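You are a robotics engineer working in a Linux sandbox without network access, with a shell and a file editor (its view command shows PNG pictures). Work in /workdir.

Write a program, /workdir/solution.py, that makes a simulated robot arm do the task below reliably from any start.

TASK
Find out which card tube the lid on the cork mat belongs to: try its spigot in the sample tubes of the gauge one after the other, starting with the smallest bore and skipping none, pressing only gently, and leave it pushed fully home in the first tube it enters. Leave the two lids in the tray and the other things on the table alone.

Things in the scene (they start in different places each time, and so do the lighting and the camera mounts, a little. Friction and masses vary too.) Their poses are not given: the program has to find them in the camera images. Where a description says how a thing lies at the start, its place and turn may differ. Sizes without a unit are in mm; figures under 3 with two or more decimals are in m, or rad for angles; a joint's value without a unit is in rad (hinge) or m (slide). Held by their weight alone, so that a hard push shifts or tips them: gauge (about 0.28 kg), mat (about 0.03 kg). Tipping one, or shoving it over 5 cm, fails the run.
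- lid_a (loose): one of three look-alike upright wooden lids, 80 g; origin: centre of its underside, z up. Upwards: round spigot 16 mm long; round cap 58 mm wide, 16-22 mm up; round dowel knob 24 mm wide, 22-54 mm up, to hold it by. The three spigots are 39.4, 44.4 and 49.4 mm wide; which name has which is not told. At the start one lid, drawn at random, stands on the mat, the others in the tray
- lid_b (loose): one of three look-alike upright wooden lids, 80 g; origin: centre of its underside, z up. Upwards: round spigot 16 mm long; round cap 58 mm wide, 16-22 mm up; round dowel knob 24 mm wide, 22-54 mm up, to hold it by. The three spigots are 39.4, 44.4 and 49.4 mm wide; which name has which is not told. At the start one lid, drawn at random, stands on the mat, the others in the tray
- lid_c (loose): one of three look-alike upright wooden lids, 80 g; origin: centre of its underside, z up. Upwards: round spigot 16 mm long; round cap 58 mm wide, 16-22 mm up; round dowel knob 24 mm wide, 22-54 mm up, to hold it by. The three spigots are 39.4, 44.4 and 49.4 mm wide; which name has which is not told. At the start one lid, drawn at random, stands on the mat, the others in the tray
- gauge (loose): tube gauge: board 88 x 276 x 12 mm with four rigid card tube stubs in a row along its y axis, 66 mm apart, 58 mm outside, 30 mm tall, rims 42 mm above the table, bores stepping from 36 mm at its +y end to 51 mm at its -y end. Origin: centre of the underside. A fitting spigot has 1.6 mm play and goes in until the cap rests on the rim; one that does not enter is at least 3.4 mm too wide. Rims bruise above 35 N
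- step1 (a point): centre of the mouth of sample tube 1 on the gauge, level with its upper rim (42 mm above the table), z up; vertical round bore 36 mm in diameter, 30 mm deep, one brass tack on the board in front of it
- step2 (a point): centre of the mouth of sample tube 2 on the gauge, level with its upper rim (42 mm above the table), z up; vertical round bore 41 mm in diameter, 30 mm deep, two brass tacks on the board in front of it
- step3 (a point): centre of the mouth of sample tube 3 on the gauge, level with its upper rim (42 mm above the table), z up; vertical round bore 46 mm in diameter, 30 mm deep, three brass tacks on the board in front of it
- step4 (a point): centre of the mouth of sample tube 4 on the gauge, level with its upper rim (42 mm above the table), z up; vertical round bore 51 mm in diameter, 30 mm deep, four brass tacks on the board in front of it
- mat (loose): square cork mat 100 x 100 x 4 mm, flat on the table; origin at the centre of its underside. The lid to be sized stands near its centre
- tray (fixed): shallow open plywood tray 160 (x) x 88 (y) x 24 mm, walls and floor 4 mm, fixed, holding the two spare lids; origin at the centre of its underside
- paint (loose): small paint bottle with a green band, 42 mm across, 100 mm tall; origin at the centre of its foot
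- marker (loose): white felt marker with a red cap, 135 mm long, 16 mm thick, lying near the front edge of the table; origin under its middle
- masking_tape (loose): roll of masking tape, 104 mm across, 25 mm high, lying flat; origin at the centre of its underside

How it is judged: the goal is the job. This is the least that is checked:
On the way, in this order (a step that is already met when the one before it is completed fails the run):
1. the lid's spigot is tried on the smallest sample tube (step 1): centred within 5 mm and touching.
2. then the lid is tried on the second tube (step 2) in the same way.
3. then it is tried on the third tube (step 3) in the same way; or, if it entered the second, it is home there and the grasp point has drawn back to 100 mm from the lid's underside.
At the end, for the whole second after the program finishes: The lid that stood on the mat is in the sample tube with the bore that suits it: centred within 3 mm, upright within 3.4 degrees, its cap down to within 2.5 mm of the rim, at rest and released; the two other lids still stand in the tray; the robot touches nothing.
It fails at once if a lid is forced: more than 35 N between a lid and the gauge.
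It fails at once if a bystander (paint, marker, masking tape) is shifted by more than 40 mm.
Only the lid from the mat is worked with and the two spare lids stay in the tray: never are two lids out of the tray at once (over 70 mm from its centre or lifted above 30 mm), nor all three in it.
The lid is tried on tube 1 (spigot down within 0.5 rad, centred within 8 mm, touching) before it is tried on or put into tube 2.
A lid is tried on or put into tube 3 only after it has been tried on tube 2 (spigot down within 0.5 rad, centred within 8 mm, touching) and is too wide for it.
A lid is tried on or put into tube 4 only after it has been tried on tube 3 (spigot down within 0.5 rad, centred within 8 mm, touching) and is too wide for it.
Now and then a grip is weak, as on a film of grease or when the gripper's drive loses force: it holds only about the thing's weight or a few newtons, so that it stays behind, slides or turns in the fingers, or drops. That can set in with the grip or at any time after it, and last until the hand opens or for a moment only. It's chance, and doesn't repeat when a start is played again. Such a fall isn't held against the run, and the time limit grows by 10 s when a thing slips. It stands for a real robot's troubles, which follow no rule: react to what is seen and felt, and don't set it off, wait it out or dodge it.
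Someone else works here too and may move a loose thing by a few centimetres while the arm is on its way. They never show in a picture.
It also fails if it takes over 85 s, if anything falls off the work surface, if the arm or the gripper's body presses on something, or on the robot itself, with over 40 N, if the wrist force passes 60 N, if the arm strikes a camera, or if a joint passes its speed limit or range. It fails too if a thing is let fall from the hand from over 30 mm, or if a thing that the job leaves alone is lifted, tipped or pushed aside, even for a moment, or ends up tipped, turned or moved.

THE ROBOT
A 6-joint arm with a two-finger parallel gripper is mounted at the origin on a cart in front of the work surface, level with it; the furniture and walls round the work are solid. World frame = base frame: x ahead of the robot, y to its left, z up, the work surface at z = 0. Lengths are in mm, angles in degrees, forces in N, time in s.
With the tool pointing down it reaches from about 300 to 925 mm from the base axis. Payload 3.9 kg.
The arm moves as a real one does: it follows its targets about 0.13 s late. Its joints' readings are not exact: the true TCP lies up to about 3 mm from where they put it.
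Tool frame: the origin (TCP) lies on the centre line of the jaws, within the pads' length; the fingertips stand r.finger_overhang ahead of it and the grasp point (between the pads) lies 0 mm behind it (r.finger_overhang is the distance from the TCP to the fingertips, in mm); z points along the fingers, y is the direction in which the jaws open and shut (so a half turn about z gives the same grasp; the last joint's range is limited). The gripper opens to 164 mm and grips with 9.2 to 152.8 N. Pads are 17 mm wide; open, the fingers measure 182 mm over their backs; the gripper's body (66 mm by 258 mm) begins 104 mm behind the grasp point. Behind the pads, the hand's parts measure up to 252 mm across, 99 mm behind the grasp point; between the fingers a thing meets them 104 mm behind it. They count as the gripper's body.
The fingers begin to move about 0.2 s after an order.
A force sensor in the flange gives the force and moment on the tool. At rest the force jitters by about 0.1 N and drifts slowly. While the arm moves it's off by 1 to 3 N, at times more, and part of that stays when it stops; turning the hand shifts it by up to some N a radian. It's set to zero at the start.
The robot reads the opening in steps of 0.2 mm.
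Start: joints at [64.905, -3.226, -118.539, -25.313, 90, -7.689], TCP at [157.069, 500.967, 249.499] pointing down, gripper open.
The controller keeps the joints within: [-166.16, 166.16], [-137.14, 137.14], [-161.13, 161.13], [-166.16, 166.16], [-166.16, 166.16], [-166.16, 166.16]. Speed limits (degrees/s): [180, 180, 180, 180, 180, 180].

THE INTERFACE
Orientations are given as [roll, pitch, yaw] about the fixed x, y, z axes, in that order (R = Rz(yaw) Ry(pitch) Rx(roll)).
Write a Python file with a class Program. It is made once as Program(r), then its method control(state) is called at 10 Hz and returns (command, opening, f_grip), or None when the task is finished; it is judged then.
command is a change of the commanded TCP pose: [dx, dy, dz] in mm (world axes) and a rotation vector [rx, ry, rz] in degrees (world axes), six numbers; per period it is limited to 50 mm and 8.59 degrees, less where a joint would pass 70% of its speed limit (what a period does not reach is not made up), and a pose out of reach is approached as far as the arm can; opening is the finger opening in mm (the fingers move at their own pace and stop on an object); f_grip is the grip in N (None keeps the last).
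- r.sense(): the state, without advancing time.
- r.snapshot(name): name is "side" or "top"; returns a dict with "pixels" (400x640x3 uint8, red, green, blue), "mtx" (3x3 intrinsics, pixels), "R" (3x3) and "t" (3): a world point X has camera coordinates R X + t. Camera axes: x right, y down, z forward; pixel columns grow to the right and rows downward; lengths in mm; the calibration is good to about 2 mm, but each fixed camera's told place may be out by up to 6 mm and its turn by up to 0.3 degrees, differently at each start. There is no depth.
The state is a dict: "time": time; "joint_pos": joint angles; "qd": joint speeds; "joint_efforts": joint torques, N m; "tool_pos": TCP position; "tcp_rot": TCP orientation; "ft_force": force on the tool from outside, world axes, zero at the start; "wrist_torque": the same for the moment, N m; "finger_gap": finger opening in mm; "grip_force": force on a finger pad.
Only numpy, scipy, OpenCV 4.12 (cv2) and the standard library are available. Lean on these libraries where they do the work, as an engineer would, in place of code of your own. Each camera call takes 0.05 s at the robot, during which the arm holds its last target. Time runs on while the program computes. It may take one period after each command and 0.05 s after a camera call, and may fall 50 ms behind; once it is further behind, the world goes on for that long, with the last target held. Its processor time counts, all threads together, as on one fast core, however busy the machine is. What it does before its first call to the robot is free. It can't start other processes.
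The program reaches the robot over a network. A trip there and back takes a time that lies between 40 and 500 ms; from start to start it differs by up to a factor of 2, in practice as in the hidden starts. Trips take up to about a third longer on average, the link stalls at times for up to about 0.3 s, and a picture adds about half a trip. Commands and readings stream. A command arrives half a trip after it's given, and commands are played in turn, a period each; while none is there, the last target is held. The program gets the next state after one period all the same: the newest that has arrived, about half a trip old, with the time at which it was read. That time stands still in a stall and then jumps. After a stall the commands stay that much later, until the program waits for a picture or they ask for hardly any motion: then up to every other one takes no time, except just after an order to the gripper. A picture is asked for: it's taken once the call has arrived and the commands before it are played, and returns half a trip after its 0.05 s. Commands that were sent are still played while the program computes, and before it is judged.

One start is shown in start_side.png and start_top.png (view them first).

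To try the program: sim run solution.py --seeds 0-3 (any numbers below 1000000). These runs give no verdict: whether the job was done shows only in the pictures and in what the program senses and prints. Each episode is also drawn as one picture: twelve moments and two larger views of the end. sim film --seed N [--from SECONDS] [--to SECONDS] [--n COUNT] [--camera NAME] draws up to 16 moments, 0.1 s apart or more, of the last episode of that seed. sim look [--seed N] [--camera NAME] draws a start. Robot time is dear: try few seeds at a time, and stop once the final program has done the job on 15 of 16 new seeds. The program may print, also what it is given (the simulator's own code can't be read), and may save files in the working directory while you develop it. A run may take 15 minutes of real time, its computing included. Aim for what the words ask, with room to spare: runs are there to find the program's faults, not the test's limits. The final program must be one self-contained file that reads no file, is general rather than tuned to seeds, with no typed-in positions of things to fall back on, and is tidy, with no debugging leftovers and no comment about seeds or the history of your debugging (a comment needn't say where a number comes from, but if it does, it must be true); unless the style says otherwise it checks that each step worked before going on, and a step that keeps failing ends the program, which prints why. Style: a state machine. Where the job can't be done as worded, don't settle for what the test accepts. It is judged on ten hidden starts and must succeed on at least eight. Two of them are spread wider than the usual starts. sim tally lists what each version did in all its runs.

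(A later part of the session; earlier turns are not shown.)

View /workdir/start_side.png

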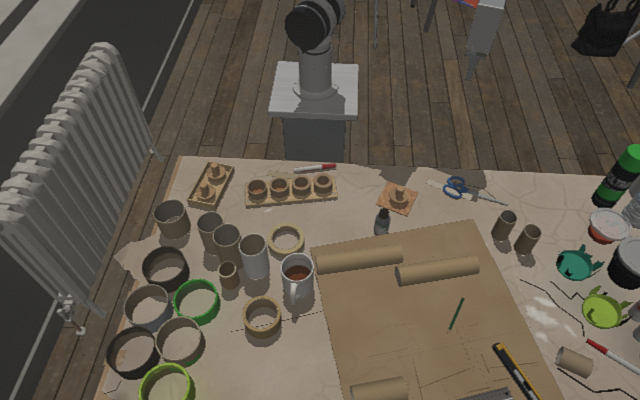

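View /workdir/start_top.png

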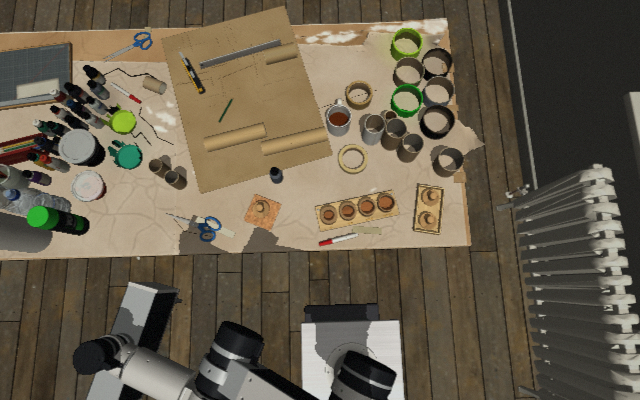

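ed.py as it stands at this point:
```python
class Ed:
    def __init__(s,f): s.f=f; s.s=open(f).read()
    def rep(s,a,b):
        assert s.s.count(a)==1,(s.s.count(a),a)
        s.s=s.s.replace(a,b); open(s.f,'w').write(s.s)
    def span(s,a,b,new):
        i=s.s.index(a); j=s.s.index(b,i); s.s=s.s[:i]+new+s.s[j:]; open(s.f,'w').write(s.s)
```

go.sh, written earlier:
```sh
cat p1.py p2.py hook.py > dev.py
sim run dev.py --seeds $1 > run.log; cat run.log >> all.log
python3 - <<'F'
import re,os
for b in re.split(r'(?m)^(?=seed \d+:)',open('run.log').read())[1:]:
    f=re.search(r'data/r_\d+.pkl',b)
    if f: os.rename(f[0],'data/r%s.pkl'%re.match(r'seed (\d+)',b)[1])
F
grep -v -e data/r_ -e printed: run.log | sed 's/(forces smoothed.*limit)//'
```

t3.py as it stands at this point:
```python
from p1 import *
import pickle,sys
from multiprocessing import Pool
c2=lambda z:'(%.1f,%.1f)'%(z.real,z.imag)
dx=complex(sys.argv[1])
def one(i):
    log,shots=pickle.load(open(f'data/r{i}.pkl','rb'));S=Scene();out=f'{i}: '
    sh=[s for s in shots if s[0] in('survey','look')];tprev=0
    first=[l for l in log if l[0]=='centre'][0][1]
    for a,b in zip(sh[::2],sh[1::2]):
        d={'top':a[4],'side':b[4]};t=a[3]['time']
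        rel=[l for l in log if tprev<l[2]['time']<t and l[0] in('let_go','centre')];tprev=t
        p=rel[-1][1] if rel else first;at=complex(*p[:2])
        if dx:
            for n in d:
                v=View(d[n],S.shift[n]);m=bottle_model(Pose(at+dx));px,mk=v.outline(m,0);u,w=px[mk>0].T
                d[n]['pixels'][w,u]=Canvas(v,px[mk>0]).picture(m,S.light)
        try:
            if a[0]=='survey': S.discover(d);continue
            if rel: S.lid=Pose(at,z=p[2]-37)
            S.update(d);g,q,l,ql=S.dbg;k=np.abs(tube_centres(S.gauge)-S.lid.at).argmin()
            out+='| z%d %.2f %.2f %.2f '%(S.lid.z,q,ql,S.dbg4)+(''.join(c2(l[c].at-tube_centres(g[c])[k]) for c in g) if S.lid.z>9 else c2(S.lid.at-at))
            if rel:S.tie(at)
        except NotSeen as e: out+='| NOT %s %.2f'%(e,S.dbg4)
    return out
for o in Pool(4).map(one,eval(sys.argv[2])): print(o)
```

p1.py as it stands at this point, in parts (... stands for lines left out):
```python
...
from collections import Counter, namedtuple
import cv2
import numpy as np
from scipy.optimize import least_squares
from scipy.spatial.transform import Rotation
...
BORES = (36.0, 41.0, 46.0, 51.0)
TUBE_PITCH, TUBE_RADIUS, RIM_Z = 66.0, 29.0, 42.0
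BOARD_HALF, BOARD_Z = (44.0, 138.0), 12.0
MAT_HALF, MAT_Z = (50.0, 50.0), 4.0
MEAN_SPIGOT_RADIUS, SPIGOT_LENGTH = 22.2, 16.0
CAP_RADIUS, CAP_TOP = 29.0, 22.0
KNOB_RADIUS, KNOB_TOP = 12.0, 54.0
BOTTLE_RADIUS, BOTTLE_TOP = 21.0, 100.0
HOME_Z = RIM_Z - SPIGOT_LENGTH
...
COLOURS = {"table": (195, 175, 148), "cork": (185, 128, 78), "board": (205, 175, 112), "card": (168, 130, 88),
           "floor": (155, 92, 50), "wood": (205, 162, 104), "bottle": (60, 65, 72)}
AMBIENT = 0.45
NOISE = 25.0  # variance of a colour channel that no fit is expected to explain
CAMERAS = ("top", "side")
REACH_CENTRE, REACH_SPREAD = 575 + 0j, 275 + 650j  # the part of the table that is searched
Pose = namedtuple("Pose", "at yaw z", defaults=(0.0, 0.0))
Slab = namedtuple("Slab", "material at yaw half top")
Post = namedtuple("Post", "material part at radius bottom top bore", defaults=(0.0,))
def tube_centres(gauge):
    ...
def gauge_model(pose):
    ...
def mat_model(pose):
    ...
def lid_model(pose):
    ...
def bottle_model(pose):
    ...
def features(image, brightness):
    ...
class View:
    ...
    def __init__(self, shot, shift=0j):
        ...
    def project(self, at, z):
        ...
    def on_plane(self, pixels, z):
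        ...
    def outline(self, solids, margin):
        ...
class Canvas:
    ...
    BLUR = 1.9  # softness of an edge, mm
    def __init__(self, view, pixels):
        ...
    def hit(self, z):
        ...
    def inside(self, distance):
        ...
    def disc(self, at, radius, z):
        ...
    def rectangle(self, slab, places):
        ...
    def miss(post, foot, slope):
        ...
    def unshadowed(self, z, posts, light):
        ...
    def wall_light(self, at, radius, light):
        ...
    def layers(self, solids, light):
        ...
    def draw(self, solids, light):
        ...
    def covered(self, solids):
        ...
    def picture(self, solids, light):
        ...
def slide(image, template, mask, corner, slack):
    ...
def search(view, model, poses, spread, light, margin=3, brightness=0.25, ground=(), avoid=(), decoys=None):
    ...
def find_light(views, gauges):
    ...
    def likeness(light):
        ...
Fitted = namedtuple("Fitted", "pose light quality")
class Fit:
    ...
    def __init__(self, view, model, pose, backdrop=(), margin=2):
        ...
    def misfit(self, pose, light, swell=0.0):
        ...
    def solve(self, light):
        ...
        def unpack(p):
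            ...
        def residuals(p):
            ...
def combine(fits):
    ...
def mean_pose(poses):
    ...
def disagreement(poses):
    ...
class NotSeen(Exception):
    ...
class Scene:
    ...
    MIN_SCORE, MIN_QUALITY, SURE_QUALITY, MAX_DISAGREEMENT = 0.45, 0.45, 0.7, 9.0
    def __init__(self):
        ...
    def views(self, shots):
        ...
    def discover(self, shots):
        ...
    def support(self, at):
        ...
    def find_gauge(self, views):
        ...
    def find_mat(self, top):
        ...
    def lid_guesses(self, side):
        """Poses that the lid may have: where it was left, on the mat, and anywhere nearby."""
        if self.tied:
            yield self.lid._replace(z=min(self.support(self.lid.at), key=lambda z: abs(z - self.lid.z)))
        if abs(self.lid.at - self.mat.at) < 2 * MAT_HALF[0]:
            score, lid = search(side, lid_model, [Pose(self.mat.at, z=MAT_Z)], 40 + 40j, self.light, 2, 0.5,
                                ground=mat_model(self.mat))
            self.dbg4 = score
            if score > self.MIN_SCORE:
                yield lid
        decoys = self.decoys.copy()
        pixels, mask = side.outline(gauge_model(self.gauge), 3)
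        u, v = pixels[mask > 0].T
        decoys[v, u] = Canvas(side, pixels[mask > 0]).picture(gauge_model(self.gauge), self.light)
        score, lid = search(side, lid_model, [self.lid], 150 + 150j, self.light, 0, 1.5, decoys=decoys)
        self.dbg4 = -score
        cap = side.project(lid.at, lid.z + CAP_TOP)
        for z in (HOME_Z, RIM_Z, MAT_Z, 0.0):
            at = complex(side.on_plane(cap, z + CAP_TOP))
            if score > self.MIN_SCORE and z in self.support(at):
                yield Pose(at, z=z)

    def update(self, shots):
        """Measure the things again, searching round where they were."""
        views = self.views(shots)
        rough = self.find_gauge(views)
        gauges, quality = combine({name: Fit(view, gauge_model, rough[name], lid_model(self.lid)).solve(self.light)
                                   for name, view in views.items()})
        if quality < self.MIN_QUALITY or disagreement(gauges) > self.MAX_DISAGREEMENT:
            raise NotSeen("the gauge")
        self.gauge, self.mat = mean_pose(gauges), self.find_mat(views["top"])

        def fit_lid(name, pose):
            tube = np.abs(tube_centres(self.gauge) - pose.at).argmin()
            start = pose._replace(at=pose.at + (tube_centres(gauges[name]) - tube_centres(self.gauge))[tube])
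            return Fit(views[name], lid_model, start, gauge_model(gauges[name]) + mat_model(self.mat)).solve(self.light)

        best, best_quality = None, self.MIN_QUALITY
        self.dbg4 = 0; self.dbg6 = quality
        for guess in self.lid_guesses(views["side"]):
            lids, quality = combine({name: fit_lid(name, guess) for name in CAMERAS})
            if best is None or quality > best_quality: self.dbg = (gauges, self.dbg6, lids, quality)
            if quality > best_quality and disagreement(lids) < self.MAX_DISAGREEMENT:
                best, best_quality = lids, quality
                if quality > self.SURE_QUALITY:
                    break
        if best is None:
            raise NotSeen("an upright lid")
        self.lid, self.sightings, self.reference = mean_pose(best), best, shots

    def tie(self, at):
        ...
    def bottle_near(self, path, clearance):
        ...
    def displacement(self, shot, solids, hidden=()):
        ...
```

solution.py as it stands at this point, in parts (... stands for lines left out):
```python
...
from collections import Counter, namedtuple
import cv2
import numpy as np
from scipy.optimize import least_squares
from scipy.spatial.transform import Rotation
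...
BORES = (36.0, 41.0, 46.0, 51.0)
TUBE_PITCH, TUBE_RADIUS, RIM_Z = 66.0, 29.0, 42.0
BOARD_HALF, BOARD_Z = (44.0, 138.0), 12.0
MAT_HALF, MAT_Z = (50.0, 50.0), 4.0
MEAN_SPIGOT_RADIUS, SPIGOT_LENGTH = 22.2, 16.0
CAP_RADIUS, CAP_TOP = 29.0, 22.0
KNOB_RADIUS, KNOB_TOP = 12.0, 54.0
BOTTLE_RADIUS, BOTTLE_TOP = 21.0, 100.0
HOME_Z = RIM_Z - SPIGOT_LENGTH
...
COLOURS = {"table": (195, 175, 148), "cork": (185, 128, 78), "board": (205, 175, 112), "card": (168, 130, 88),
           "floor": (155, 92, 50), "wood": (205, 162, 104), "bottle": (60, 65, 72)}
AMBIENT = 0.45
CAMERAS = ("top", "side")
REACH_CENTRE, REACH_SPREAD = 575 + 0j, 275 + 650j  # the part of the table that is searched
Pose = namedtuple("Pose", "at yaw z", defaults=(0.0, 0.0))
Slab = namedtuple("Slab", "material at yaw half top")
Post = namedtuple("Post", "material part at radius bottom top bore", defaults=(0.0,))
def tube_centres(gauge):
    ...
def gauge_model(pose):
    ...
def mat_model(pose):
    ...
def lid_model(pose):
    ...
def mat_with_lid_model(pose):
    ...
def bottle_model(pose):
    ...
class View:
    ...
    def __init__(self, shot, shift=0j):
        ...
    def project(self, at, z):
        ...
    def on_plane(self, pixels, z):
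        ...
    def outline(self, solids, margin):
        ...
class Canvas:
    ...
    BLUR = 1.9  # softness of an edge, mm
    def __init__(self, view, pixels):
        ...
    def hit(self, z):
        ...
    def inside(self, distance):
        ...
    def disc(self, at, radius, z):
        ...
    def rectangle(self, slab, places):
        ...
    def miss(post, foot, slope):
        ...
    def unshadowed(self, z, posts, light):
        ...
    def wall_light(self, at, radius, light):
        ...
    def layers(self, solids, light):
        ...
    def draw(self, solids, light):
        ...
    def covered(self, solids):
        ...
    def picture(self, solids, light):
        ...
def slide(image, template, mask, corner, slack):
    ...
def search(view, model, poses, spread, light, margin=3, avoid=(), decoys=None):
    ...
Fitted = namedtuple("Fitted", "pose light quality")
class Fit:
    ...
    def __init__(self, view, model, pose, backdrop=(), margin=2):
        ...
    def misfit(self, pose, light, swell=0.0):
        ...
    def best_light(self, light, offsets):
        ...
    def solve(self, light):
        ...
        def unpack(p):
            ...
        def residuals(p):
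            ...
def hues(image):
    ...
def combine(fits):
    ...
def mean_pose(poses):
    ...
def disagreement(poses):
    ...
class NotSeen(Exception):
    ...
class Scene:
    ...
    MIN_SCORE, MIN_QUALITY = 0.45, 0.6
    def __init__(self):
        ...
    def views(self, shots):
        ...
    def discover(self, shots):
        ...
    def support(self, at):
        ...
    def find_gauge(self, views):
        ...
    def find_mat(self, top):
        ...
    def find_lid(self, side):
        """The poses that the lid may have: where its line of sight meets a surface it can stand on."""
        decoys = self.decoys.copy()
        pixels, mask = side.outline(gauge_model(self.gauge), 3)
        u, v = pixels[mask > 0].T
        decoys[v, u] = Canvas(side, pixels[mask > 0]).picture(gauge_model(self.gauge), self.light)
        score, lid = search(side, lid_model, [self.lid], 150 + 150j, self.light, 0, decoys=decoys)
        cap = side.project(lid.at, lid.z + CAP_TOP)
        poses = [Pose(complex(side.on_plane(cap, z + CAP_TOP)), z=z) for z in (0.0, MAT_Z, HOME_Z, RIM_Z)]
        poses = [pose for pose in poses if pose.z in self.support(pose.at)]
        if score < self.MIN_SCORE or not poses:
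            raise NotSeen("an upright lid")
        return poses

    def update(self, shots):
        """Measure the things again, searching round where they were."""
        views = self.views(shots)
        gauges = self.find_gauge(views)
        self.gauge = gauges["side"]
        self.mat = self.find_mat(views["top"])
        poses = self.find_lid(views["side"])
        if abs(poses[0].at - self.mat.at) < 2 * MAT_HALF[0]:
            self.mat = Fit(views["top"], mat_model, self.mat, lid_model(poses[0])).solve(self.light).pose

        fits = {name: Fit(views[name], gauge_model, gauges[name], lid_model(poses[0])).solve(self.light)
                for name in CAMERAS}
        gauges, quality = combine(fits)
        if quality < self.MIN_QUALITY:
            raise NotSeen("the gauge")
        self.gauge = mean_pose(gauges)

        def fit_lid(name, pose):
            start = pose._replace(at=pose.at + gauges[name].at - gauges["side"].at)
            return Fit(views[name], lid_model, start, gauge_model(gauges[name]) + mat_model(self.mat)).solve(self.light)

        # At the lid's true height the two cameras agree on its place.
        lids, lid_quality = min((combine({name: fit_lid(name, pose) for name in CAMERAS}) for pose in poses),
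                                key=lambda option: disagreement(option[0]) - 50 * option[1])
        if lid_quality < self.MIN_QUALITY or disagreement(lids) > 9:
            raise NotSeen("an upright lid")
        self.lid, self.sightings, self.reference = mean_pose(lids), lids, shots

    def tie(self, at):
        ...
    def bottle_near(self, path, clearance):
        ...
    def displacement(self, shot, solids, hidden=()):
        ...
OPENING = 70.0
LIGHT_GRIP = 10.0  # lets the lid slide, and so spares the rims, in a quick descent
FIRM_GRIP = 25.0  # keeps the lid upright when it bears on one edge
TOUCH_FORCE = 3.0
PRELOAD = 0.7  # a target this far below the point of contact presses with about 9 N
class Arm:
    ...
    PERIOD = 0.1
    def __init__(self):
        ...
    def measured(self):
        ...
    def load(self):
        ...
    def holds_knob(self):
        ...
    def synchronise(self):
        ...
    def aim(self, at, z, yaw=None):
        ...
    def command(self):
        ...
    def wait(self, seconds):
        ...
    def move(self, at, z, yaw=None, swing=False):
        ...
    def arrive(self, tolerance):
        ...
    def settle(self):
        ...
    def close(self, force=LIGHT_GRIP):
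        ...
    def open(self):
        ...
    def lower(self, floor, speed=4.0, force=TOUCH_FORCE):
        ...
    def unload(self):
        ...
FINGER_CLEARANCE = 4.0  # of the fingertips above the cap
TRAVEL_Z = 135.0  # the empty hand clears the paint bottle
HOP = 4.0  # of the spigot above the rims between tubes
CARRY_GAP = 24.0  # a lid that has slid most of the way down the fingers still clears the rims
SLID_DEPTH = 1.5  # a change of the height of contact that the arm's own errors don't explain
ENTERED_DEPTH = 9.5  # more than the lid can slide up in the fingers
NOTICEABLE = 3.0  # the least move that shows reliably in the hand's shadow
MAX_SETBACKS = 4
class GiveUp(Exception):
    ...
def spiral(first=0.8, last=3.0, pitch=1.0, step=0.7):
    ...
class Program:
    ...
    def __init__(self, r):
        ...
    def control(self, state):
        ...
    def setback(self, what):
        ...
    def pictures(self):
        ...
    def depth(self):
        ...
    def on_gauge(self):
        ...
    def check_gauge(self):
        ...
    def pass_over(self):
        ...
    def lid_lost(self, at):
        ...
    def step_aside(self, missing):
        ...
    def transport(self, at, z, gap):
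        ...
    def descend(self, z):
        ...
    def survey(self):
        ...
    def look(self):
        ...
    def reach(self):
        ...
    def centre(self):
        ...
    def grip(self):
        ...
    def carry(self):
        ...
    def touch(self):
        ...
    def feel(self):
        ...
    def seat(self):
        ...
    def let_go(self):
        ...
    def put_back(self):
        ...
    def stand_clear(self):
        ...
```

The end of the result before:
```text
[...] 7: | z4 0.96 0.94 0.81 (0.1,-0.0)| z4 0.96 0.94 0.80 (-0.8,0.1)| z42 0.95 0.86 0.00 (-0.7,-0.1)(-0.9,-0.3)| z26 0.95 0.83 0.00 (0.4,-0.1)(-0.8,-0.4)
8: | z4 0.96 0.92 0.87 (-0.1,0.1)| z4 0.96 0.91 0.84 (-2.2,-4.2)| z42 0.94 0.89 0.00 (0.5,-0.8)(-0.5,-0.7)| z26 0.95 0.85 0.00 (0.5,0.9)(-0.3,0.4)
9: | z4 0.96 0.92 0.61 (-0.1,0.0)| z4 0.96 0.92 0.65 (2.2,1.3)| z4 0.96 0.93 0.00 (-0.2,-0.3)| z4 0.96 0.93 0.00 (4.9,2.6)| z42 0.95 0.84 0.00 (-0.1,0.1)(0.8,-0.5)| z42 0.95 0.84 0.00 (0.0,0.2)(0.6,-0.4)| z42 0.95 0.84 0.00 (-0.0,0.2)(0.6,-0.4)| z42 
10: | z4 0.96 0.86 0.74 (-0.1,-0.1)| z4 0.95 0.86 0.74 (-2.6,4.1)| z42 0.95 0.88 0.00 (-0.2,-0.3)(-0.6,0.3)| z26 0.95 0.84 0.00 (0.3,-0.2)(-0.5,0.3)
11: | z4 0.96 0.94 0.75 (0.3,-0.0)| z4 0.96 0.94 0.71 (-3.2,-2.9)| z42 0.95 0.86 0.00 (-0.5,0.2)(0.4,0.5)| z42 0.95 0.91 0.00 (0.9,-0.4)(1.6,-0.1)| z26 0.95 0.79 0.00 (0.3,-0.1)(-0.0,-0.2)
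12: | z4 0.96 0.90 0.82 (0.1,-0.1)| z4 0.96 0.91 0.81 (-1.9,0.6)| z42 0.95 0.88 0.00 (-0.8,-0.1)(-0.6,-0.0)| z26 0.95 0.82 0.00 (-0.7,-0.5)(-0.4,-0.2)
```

```bash
cd /workdir; export OMP_NUM_THREADS=1
sed 's/if rel: S.lid=Pose(at,z=p\[2\]-37)/if rel: S.lid=Pose(at,z=p[2]-37 if p[2]<50 else 68-(p[2]-37))/' t3.py > t3a.py
sed 's/if rel: S.lid=Pose(at,z=p\[2\]-37)/if rel: S.lid=Pose(at+(p[2]>50)*np.diff(tube_centres(S.gauge))[0]*(1 if p[2]>70 else -1),z=p[2]-37)/' t3.py > t3b.py
for f in t3a t3b; do python3 $f.py 0 "[1,2,4,5,6,7,8,10,11,12]" | sed 's/| z4 [^|]*//g' | cut -c1-200; done; bash go.sh 106 | cut -c1-190;  bash go.sh 25 | cut -c1-190; bash go.sh 52 | cut -c1-190
```

```text
1: | z42 0.96 0.83 -0.85 (0.5,-0.2)(0.7,-0.6)| z26 0.95 0.82 -0.92 (-0.1,0.1)(-1.5,0.6)
2: | z42 0.94 0.90 -0.95 (-0.2,1.7)(0.1,0.4)| z26 0.94 0.82 -0.91 (-0.5,0.8)(0.6,1.9)
4: | z26 0.95 0.71 0.00 (2.7,1.0)(7.4,0.0)| z26 0.95 0.72 0.00 (1.9,0.4)(7.1,0.8)| z42 0.96 0.79 0.00 (2.5,-0.7)(12.5,3.6)
5: | z42 0.93 0.89 -0.95 (-1.5,-0.2)(-2.2,-0.3)| z26 0.94 0.88 -0.94 (0.5,0.4)(-0.4,0.3)
6: | z42 0.92 0.83 -0.90 (-7.6,1.3)(-8.2,0.4)| z42 0.94 0.88 -0.94 (0.2,1.0)(-0.4,0.3)| z26 0.94 0.82 -0.92 (0.4,-0.6)(-0.4,-0.4)
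7: | z42 0.93 0.83 -0.93 (-1.0,0.1)(-0.7,-0.4)| z26 0.95 0.79 -0.96 (-0.2,-0.2)(-0.7,-0.4)
8: | z42 0.93 0.89 -0.95 (0.0,-0.8)(-0.6,-0.5)| z26 0.94 0.83 -0.92 (0.6,0.9)(-0.8,1.0)
10: | z42 0.94 0.88 -0.95 (-0.1,-0.2)(-0.8,0.4)| z26 0.94 0.83 -0.92 (-0.4,-0.3)(-0.4,0.3)
11: | z42 0.94 0.86 -0.90 (-0.5,0.1)(0.6,0.5)| z42 0.94 0.91 -0.92 (0.9,-0.5)(1.6,0.0)| z26 0.94 0.78 -0.82 (0.6,0.5)(0.0,-0.2)
12: | z42 0.95 0.89 -0.94 (-0.8,0.2)(-0.8,0.1)| z26 0.94 0.81 -0.95 (-0.7,-0.5)(-0.6,-0.1)
1: | z42 0.91 0.81 -0.79 (0.5,-0.5)(0.8,-0.6)| z26 0.89 0.83 -0.93 (0.3,-0.2)(-0.8,0.6)
2: | z42 0.89 0.90 -0.94 (-0.4,1.7)(0.3,0.8)| z26 0.88 0.82 -0.91 (-0.4,0.7)(1.0,2.0)
4: | z42 0.89 0.89 -0.87 (-1.0,0.6)(-0.4,0.3)| z42 0.88 0.91 -0.88 (-1.3,0.5)(-1.2,0.0)| z26 0.89 0.80 -0.87 (-0.4,1.0)(-0.4,0.7)
5: | z42 0.87 0.90 -0.92 (-1.6,-0.3)(-2.1,-0.5)| z26 0.88 0.88 -0.95 (0.6,0.3)(-0.3,0.2)
6: | z42 0.88 0.82 -0.88 (-7.2,1.2)(-8.0,0.4)| z42 0.87 0.88 -0.93 (0.2,0.9)(-0.1,0.3)| z26 0.90 0.81 -0.92 (0.5,-0.5)(-0.1,-0.5)
7: | z42 0.88 0.85 -0.87 (-0.9,-0.2)(-0.6,-0.4)| z26 0.89 0.83 -0.96 (0.4,-0.1)(-0.5,-0.5)
8: | z42 0.87 0.89 -0.90 (0.2,-0.9)(-0.7,-0.4)| z26 0.90 0.82 -0.94 (0.3,0.8)(-0.4,0.6)
10: | z42 0.88 0.87 -0.93 (-0.4,-0.4)(-0.9,-0.3)| z26 0.88 0.84 -0.94 (-0.5,-0.4)(-0.4,0.2)
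11: | z42 0.87 0.86 -0.92 (-0.6,-0.1)(1.3,0.4)| z42 0.85 0.90 -0.91 (0.9,-0.5)(2.0,-0.0)| z26 0.87 0.78 -0.81 (0.5,0.5)(1.2,0.5)
12: | z42 0.89 0.87 -0.94 (-1.1,-0.1)(-0.4,-0.3)| z26 0.91 0.80 -0.93 (-0.7,-0.6)(-0.5,-0.2)
seed 106: ran (57.07 s, 5.54 s of it while the program computed)
  peaks : {'wrist_N': 13.43, 'joint_speed': 0.48}
       seen q 0.90 0.63 -0.62 lid (511.42,359.22) 4.0 rel ['(-24.46,259.07)', '(-24.83,253.54)'] g (533.73,3.94) yaw ['-1.35', '-1.35'] shift ['(3.68,1.06)', '(-3.68,-1.06)']
       seen q 0.90 0.77 0.63 lid (511.42,359.22) 4.0 rel ['(-24.31,252.44)', '(-25.56,251.22)'] g (534.02,8.42) yaw ['-1.35', '-1.36'] shift ['(2.61,5.15)', '(-2.20,3.91)']
    18.5 grip>carry depth 37.53 load 1.0 off (-24.73,252.18)
    25.2 touch>let_go depth 0.24 load 9.1 off (0.74,0.02)
    Tube 1: does not enter.
       seen q 0.89 0.81 0.00 lid (536.36,107.39) 42.0 rel ['(-0.78,1.39)', '(-0.73,2.28)'] g (534.89,6.58) yaw ['-1.32', '-1.25'] shift ['(4.11,4.54)', '(-1.69,1.11)']
    34.4 grip>carry depth -0.01 load 1.7 off (0.73,67.81)
    37.6 touch>feel depth -0.01 load 9.1 off (0.85,-0.09)
    Tube 2: does not enter.
    42.3 feel>carry depth 0.09 load 7.8 off (4.30,64.50)
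    49.7 touch>seat depth 16.07 load 9.1 off (0.82,-0.32)
    The lid belongs to tube 3 (46 mm bore) and is home in it.
       seen q 0.88 0.67 -0.69 lid (534.15,-26.41) 26.0 rel ['(0.20,0.10)', '(0.34,0.56)'] g (534.71,6.25) yaw ['-1.44', '-1.44'] shift ['(4.19,3.56)', '(-1.73,0.88)']
    54.0 stand_clear>END depth -166.89 load 0.9 off (-360.22,521.74)
seed 106 drawn, picture: /workdir/pics/film_101_106.png
1 run
seed 25: ran (64.88 s, 4.47 s of it while the program computed)
  peaks : {'wrist_N': 15.06, 'joint_speed': 0.52}
       seen q 0.90 0.92 0.58 lid (460.98,396.97) 4.0 rel ['(-3.51,259.50)', '(-2.09,261.18)'] g (456.08,37.93) yaw ['-4.31', '-4.61'] shift ['(1.79,5.02)', '(-1.79,-5.02)']
       seen q 0.89 0.91 0.52 lid (460.98,396.97) 4.0 rel ['(-7.85,261.60)', '(-6.03,263.14)'] g (460.22,35.90) yaw ['-4.29', '-4.63'] shift ['(6.92,3.38)', '(1.47,-7.56)']
    18.1 grip>carry depth 37.55 load 1.5 off (-6.72,262.69)
    24.2 touch>let_go depth 0.27 load 11.3 off (1.19,0.10)
    Tube 1: does not enter.
       seen q 0.88 0.83 0.00 lid (467.91,134.60) 42.0 rel ['(-1.03,0.38)', '(-0.22,0.64)'] g (460.82,35.39) yaw ['-4.41', '-4.53'] shift ['(6.73,2.23)', '(2.78,-7.39)']
    33.0 grip>carry depth -0.02 load 1.5 off (4.56,66.31)
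    36.5 touch>feel depth 0.08 load 10.9 off (1.45,0.02)
    Tube 2: does not enter.
    41.1 feel>carry depth 0.05 load 8.8 off (7.85,64.85)
    44.5 touch>feel depth 0.14 load 9.7 off (0.82,-0.17)
    Tube 3: does not enter.
    49.1 feel>carry depth 0.13 load 10.2 off (6.92,64.19)
    57.5 touch>seat depth 16.16 load 12.9 off (1.24,-0.42)
    The lid belongs to tube 4 (51 mm bore) and is home in it.
       seen q 0.88 0.77 0.00 lid (453.11,-63.31) 26.0 rel ['(0.90,0.64)', '(0.50,0.59)'] g (460.63,34.74) yaw ['-4.74', '-4.79'] shift ['(6.59,1.22)', '(3.54,-8.46)']
    62.2 stand_clear>END depth -167.87 load 1.3 off (-279.31,557.19)
seed 25 drawn, picture: /workdir/pics/film_102_25.png
1 run
seed 52: ran (48.13 s, 5.06 s of it while the program computed)
  peaks : {'wrist_N': 10.16, 'joint_speed': 0.5}
       seen q 0.92 0.73 0.52 lid (487.39,301.14) 4.0 rel ['(-120.49,188.87)', '(-119.01,188.67)'] g (578.06,17.74) yaw ['-16.97', '-17.19'] shift ['(3.56,5.32)', '(-3.56,-5.32)']
       seen q 0.92 0.72 0.55 lid (487.39,301.14) 4.0 rel ['(-117.42,187.08)', '(-115.69,187.45)'] g (574.88,19.24) yaw ['-16.97', '-17.18'] shift ['(0.54,7.12)', '(-6.90,-4.10)']
    17.8 grip>carry depth 37.51 load 0.7 off (-116.35,187.63)
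    24.1 touch>let_go depth -0.08 load 9.7 off (0.93,0.10)
    Tube 1: does not enter.
       seen q 0.89 0.73 0.00 lid (603.95,113.88) 42.0 rel ['(-1.66,1.64)', '(-0.90,0.74)'] g (576.16,18.05) yaw ['-17.02', '-17.12'] shift ['(1.21,5.39)', '(-5.08,-4.66)']
    33.5 grip>carry depth 0.00 load 1.7 off (18.10,64.25)
    41.1 touch>seat depth 16.06 load 10.3 off (1.09,-0.17)
    The lid belongs to tube 2 (41 mm bore) and is home in it.
       seen q 0.89 0.57 -0.63 lid (585.85,49.60) 26.0 rel ['(-1.22,0.89)', '(0.02,0.25)'] g (576.77,17.48) yaw ['-16.93', '-17.18'] shift ['(2.29,4.92)', '(-4.45,-5.29)']
    45.3 stand_clear>END depth -166.94 load 0.7 off (-413.91,447.74)
seed 52 drawn, picture: /workdir/pics/film_103_52.png
1 run
```

```bash
cd /workdir; export OMP_NUM_THREADS=1; python3 - <<'E'
from ed import Ed
e=Ed('p1.py')
e.rep('''"""Poses that the lid may have: where''','''"""Lists of poses that the lid may have, likeliest first: where''')
e.rep("yield self.lid._replace(z=min(self.support(self.lid.at), key=lambda z: abs(z - self.lid.z)))","yield [Pose(self.lid.at, z=z) for z in self.support(self.lid.at)]")
e.rep("                yield lid\n","                yield [lid]\n")
e.span("        cap = side.project(lid.at, lid.z + CAP_TOP)\n","\n    def update",'''        if score > self.MIN_SCORE:
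            cap = side.project(lid.at, lid.z + CAP_TOP)
            poses = [Pose(complex(side.on_plane(cap, z + CAP_TOP)), z=z) for z in (0.0, MAT_Z, HOME_Z, RIM_Z)]
            yield [pose for pose in poses if pose.z in self.support(pose.at)]
''')
e.span("        for guess in self.lid_guesses","        if best is None:\n",'''        for guesses in self.lid_guesses(views["side"]):
            for guess in guesses:
                lids, quality = combine({name: fit_lid(name, guess) for name in CAMERAS})
                if best is None or quality > best_quality: self.dbg = (gauges, self.dbg6, lids, quality)
                if quality > best_quality and disagreement(lids) < self.MAX_DISAGREEMENT:
                    best, best_quality = lids, quality
            if best_quality > self.SURE_QUALITY:
                break
''')
E
python3 t3a.py 0 "[1,2,4,6,11,25,52,106]" | sed 's/| z4 [^|]*//g' | cut -c1-200
cat p1.py p2.py | grep -v "self.dbg" > solution.py; grep -n dbg solution.py; awk 'length>120' solution.py; python3 -c "import solution"; sim run solution.py --seeds 200-207 | sed 's/(forces smoothed.*limit)//' | grep -v printed:
```

```text
1: | z42 0.96 0.82 0.00 (0.6,-0.2)(0.7,-0.6)| z26 0.95 0.82 0.00 (0.3,-0.1)(-1.1,0.7)
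2: | z42 0.94 0.91 0.00 (-0.3,1.7)(0.1,0.4)| z26 0.94 0.82 0.00 (-0.4,0.7)(0.6,1.8)
4: | z42 0.95 0.90 0.00 (-0.7,0.6)(-0.6,0.5)| z42 0.95 0.91 0.00 (-1.3,0.5)(-1.2,0.1)| z26 0.96 0.81 0.00 (0.1,0.5)(-0.3,0.6)
6: | z42 0.92 0.83 -0.90 (-7.6,1.3)(-8.2,0.4)| z42 0.94 0.87 0.00 (0.0,1.0)(-0.3,0.3)| z26 0.94 0.82 0.00 (0.6,-0.5)(-0.4,-0.4)
11: | z42 0.94 0.86 0.00 (-0.5,0.1)(0.5,0.5)| z42 0.94 0.91 0.00 (0.9,-0.5)(1.6,0.0)| z26 0.94 0.79 0.00 (0.3,-0.1)(0.9,0.6)
25: | z42 0.88 0.83 0.00 (-1.1,0.5)(-0.4,0.6)| z26 0.87 0.76 0.00 (0.7,0.3)(0.6,0.7)
52: | z42 0.88 0.74 0.00 (-1.7,2.0)(-0.9,1.0)| z26 0.88 0.57 -0.62 (-1.2,0.9)(0.1,0.2)
106: | z42 0.87 0.81 0.00 (-0.6,1.5)(-0.7,2.3)| z26 0.87 0.73 0.00 (-1.7,-0.7)(0.4,0.7)
seed 200: ran (65.2 s, 5.09 s of it while the program computed)
  peaks : {'wrist_N': 11.79, 'joint_speed': 0.48}
    Tube 1: does not enter.
    Tube 2: does not enter.
    Tube 3: does not enter.
    The lid belongs to tube 4 (51 mm bore) and is home in it.
seed 201: ran (46.36 s, 4.78 s of it while the program computed)
  peaks : {'wrist_N': 13.46, 'joint_speed': 0.54}
    Tube 1: does not enter.
    The lid belongs to tube 2 (41 mm bore) and is home in it.
seed 202: ran (55.86 s, 5.38 s of it while the program computed)
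  peaks : {'wrist_N': 12.3, 'joint_speed': 0.51}
    Tube 1: does not enter.
    Tube 2: does not enter.
    The lid belongs to tube 3 (46 mm bore) and is home in it.
seed 203: ran (49.68 s, 4.78 s of it while the program computed)
  peaks : {'wrist_N': 14.55, 'joint_speed': 0.46}; upsets: ['gauge was moved 23 mm at 20.2 s']
    Trying again: the gauge has been moved.
    Tube 1: does not enter.
    The lid belongs to tube 2 (41 mm bore) and is home in it.
seed 204: ran (56.1 s, 5.39 s of it while the program computed)
  peaks : {'wrist_N': 13.94, 'joint_speed': 0.49}
    Tube 1: does not enter.
    Tube 2: does not enter.
    The lid belongs to tube 3 (46 mm bore) and is home in it.
seed 205: ran (49.78 s, 5.6 s of it while the program computed)
  peaks : {'wrist_N': 15.96, 'joint_speed': 0.44}; upsets: ['gauge was moved 21 mm at 20.2 s']
    Trying again: the gauge has been moved.
    Tube 1: does not enter.
    The lid belongs to tube 2 (41 mm bore) and is home in it.
seed 206: ran (48.13 s, 4.97 s of it while the program computed)
  peaks : {'wrist_N': 9.82, 'joint_speed': 0.49}; upsets: ['gauge was moved 22 mm at 19.7 s']
    Trying again: the gauge has been moved.
    Tube 1: does not enter.
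    The lid belongs to tube 2 (41 mm bore) and is home in it.
seed 207: ran (50.69 s, 5.53 s of it while the program computed)
  peaks : {'wrist_N': 11.28, 'joint_speed': 0.51}; upsets: ['gauge was moved 16 mm at 20.2 s']
    Trying again: the gauge has been moved.
    Tube 1: does not enter.
    The lid belongs to tube 2 (41 mm bore) and is home in it.
seed 200 drawn, picture: /workdir/pics/film_111_200.png
seed 201 drawn, picture: /workdir/pics/film_111_201.png
seed 202 drawn, picture: /workdir/pics/film_111_202.png
seed 203 drawn, picture: /workdir/pics/film_111_203.png
seed 204 drawn, picture: /workdir/pics/film_111_204.png
seed 205 drawn, picture: /workdir/pics/film_111_205.png
seed 206 drawn, picture: /workdir/pics/film_111_206.png
seed 207 drawn, picture: /workdir/pics/film_111_207.png
8 run
```

```bash
cd /workdir; sim run solution.py --seeds 208-215 | sed 's/(forces smoothed.*limit)//' | grep -v -e printed: -e drawn; sim tally | tail -4; python3 - <<'E'
import cv2,glob,numpy as np
ims=[]
for s in range(200,216):
    im=cv2.imread(glob.glob(f'pics/film_*_{s}.png')[0])[825:965,740:1090];im=cv2.resize(im,None,fx=1.4,fy=1.4,interpolation=cv2.INTER_CUBIC);cv2.putText(im,str(s),(3,15),0,.6,(0,255,0),2);ims.append(im)
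cv2.imwrite('pics/ends.png',np.vstack([np.hstack(ims[i:i+4]) for i in range(0,16,4)]))
E
```

View /workdir/pics/ends.png

```text
seed 208: ran (58.88 s, 5.12 s of it while the program computed)
  peaks : {'wrist_N': 15.14, 'joint_speed': 0.45}
    Tube 1: does not enter.
    Tube 2: does not enter.
    The lid belongs to tube 3 (46 mm bore) and is home in it.
seed 209: ran (56.98 s, 5.45 s of it while the program computed)
  peaks : {'wrist_N': 14.57, 'joint_speed': 0.5}
    Tube 1: does not enter.
    Tube 2: does not enter.
    The lid belongs to tube 3 (46 mm bore) and is home in it.
seed 210: ran (58.8 s, 5.17 s of it while the program computed)
  peaks : {'wrist_N': 13.85, 'joint_speed': 0.45}; upsets: ['gauge was moved 23 mm at 20.9 s']
    Trying again: the gauge has been moved.
    Tube 1: does not enter.
    Tube 2: does not enter.
    The lid belongs to tube 3 (46 mm bore) and is home in it.
seed 211: ran (50.19 s, 4.78 s of it while the program computed)
  peaks : {'wrist_N': 12.85, 'joint_speed': 0.53}; upsets: ['gauge was moved 22 mm at 19.8 s']
    Trying again: the gauge has been moved.
    Tube 1: does not enter.
    The lid belongs to tube 2 (41 mm bore) and is home in it.
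seed 212: ran (58.15 s, 5.28 s of it while the program computed)
  peaks : {'wrist_N': 12.9, 'joint_speed': 0.51}
    Tube 1: does not enter.
    Tube 2: does not enter.
    The lid belongs to tube 3 (46 mm bore) and is home in it.
seed 213: ran (48.9 s, 5.07 s of it while the program computed)
  peaks : {'wrist_N': 10.22, 'joint_speed': 0.5}
    Tube 1: does not enter.
    The lid belongs to tube 2 (41 mm bore) and is home in it.
seed 214: ran (67.91 s, 5.09 s of it while the program computed)
  peaks : {'wrist_N': 13.1, 'joint_speed': 0.46}; upsets: ['gauge was moved 24 mm at 20.4 s']
    Trying again: the gauge has been moved.
    Tube 1: does not enter.
    Tube 2: does not enter.
    Tube 3: does not enter.
    The lid belongs to tube 4 (51 mm bore) and is home in it.
seed 215: ran (74.56 s, 6.17 s of it while the program computed)
  peaks : {'wrist_N': 14.83, 'joint_speed': 0.49}; upsets: ['gauge was moved 25 mm at 19.9 s']
    Trying again: the gauge has been moved.
    Tube 1: does not enter.
    Tube 2: does not enter.
    Tube 3: does not enter.
    The lid belongs to tube 4 (51 mm bore) and is home in it.
8 run
version 9, dev.py: 1 runs, on seeds 3; peak wrist force 10 N, highest fall 6 mm, largest shift of a thing to be left alone 0 mm
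version 10, solution.py: 8 runs, on seeds 100-107; peak wrist force 16 N, highest fall 0 mm, largest shift of a thing to be left alone 24 mm
version 11, dev.py: 3 runs, on seeds 25,52,106; peak wrist force 15 N, highest fall 0 mm, largest shift of a thing to be left alone 0 mm
version 12, solution.py as it stands: 16 runs, on seeds 200-215; peak wrist force 16 N, highest fall 0 mm, largest shift of a thing to be left alone 0 mm
```

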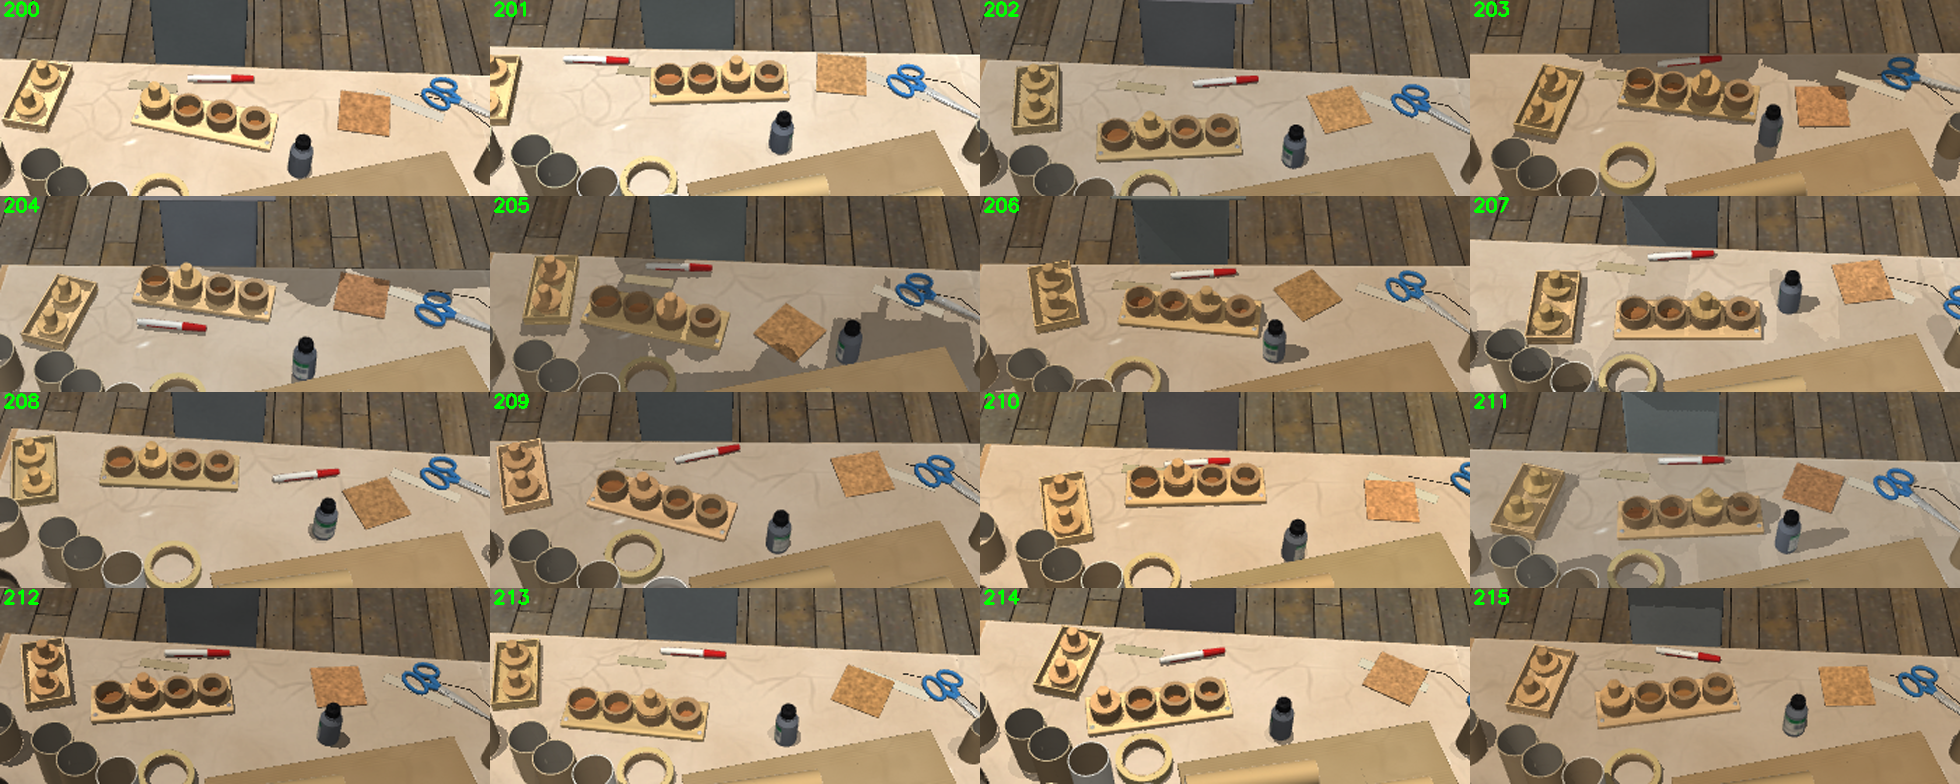

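```bash
cd /workdir; sim tally; grep -n -i -E "dbg|seed|pickle|open\(.+\)" solution.py; python3 - <<'E'
import ast,re
s=open('solution.py').read();t=ast.parse(s)
names={n.name for n in ast.walk(t) if isinstance(n,ast.FunctionDef)}|{x.id for n in t.body if isinstance(n,ast.Assign) for x in ast.walk(n.targets[0]) if isinstance(x,ast.Name)}
print('unused:',[n for n in names if len(re.findall(r'\b'+n+r'\b',s))<2],len(s.splitlines()))
E
head -12 solution.py
```

```text
version 1, cap.py: 65 runs, on seeds 0-63,106; peak wrist force 0 N, highest fall 0 mm, largest shift of a thing to be left alone 0 mm
version 2, e1.py: 2 runs, on seeds 0-1; peak wrist force 13 N, highest fall 0 mm, largest shift of a thing to be left alone 0 mm
version 3, dev.py: 4 runs, on seeds 0-3; peak wrist force 2 N, highest fall 0 mm, largest shift of a thing to be left alone 0 mm
version 4, dev.py: 2 runs, on seeds 0-1; peak wrist force 18 N, highest fall 0 mm, largest shift of a thing to be left alone 0 mm
version 5, dev.py: 2 runs, on seeds 0-1; peak wrist force 22 N, highest fall 0 mm, largest shift of a thing to be left alone 0 mm
version 6, dev.py: 4 runs, on seeds 1-4; peak wrist force 17 N, highest fall 0 mm, largest shift of a thing to be left alone 0 mm
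version 7, dev.py: 8 runs, on seeds 5-12; peak wrist force 18 N, highest fall 0 mm, largest shift of a thing to be left alone 0 mm
version 8, dev.py: 4 runs, on seeds 5-8; peak wrist force 22 N, highest fall 0 mm, largest shift of a thing to be left alone 0 mm
version 9, dev.py: 1 runs, on seeds 3; peak wrist force 10 N, highest fall 6 mm, largest shift of a thing to be left alone 0 mm
version 10, solution.py: 8 runs, on seeds 100-107; peak wrist force 16 N, highest fall 0 mm, largest shift of a thing to be left alone 24 mm
version 11, dev.py: 3 runs, on seeds 25,52,106; peak wrist force 15 N, highest fall 0 mm, largest shift of a thing to be left alone 0 mm
version 12, solution.py as it stands: 16 runs, on seeds 200-215; peak wrist force 16 N, highest fall 0 mm, largest shift of a thing to be left alone 0 mm
544:    def open(self):
unused: [] 903
"""Try the lid from the cork mat in the gauge's tubes, smallest first, and leave it in the first it enters.

Seeing: the things are drawn from their known sizes, with shading and shadows, and the drawing is fitted
to both cameras' pictures while the arm stands clear. A lid that the hand has just let go of stands at a
known hand position, so a picture of it ties the cameras to the arm: once on the mat, once on the first tube.

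Feeling: the spigot is lowered onto each rim and slid in a small spiral under a light load. A tube is
passed over only if the spigot stays at rim height all the way round.

Units are mm, N, s and radians. Places on the table are complex numbers, x + iy.
"""
from collections import Counter, namedtuple
```

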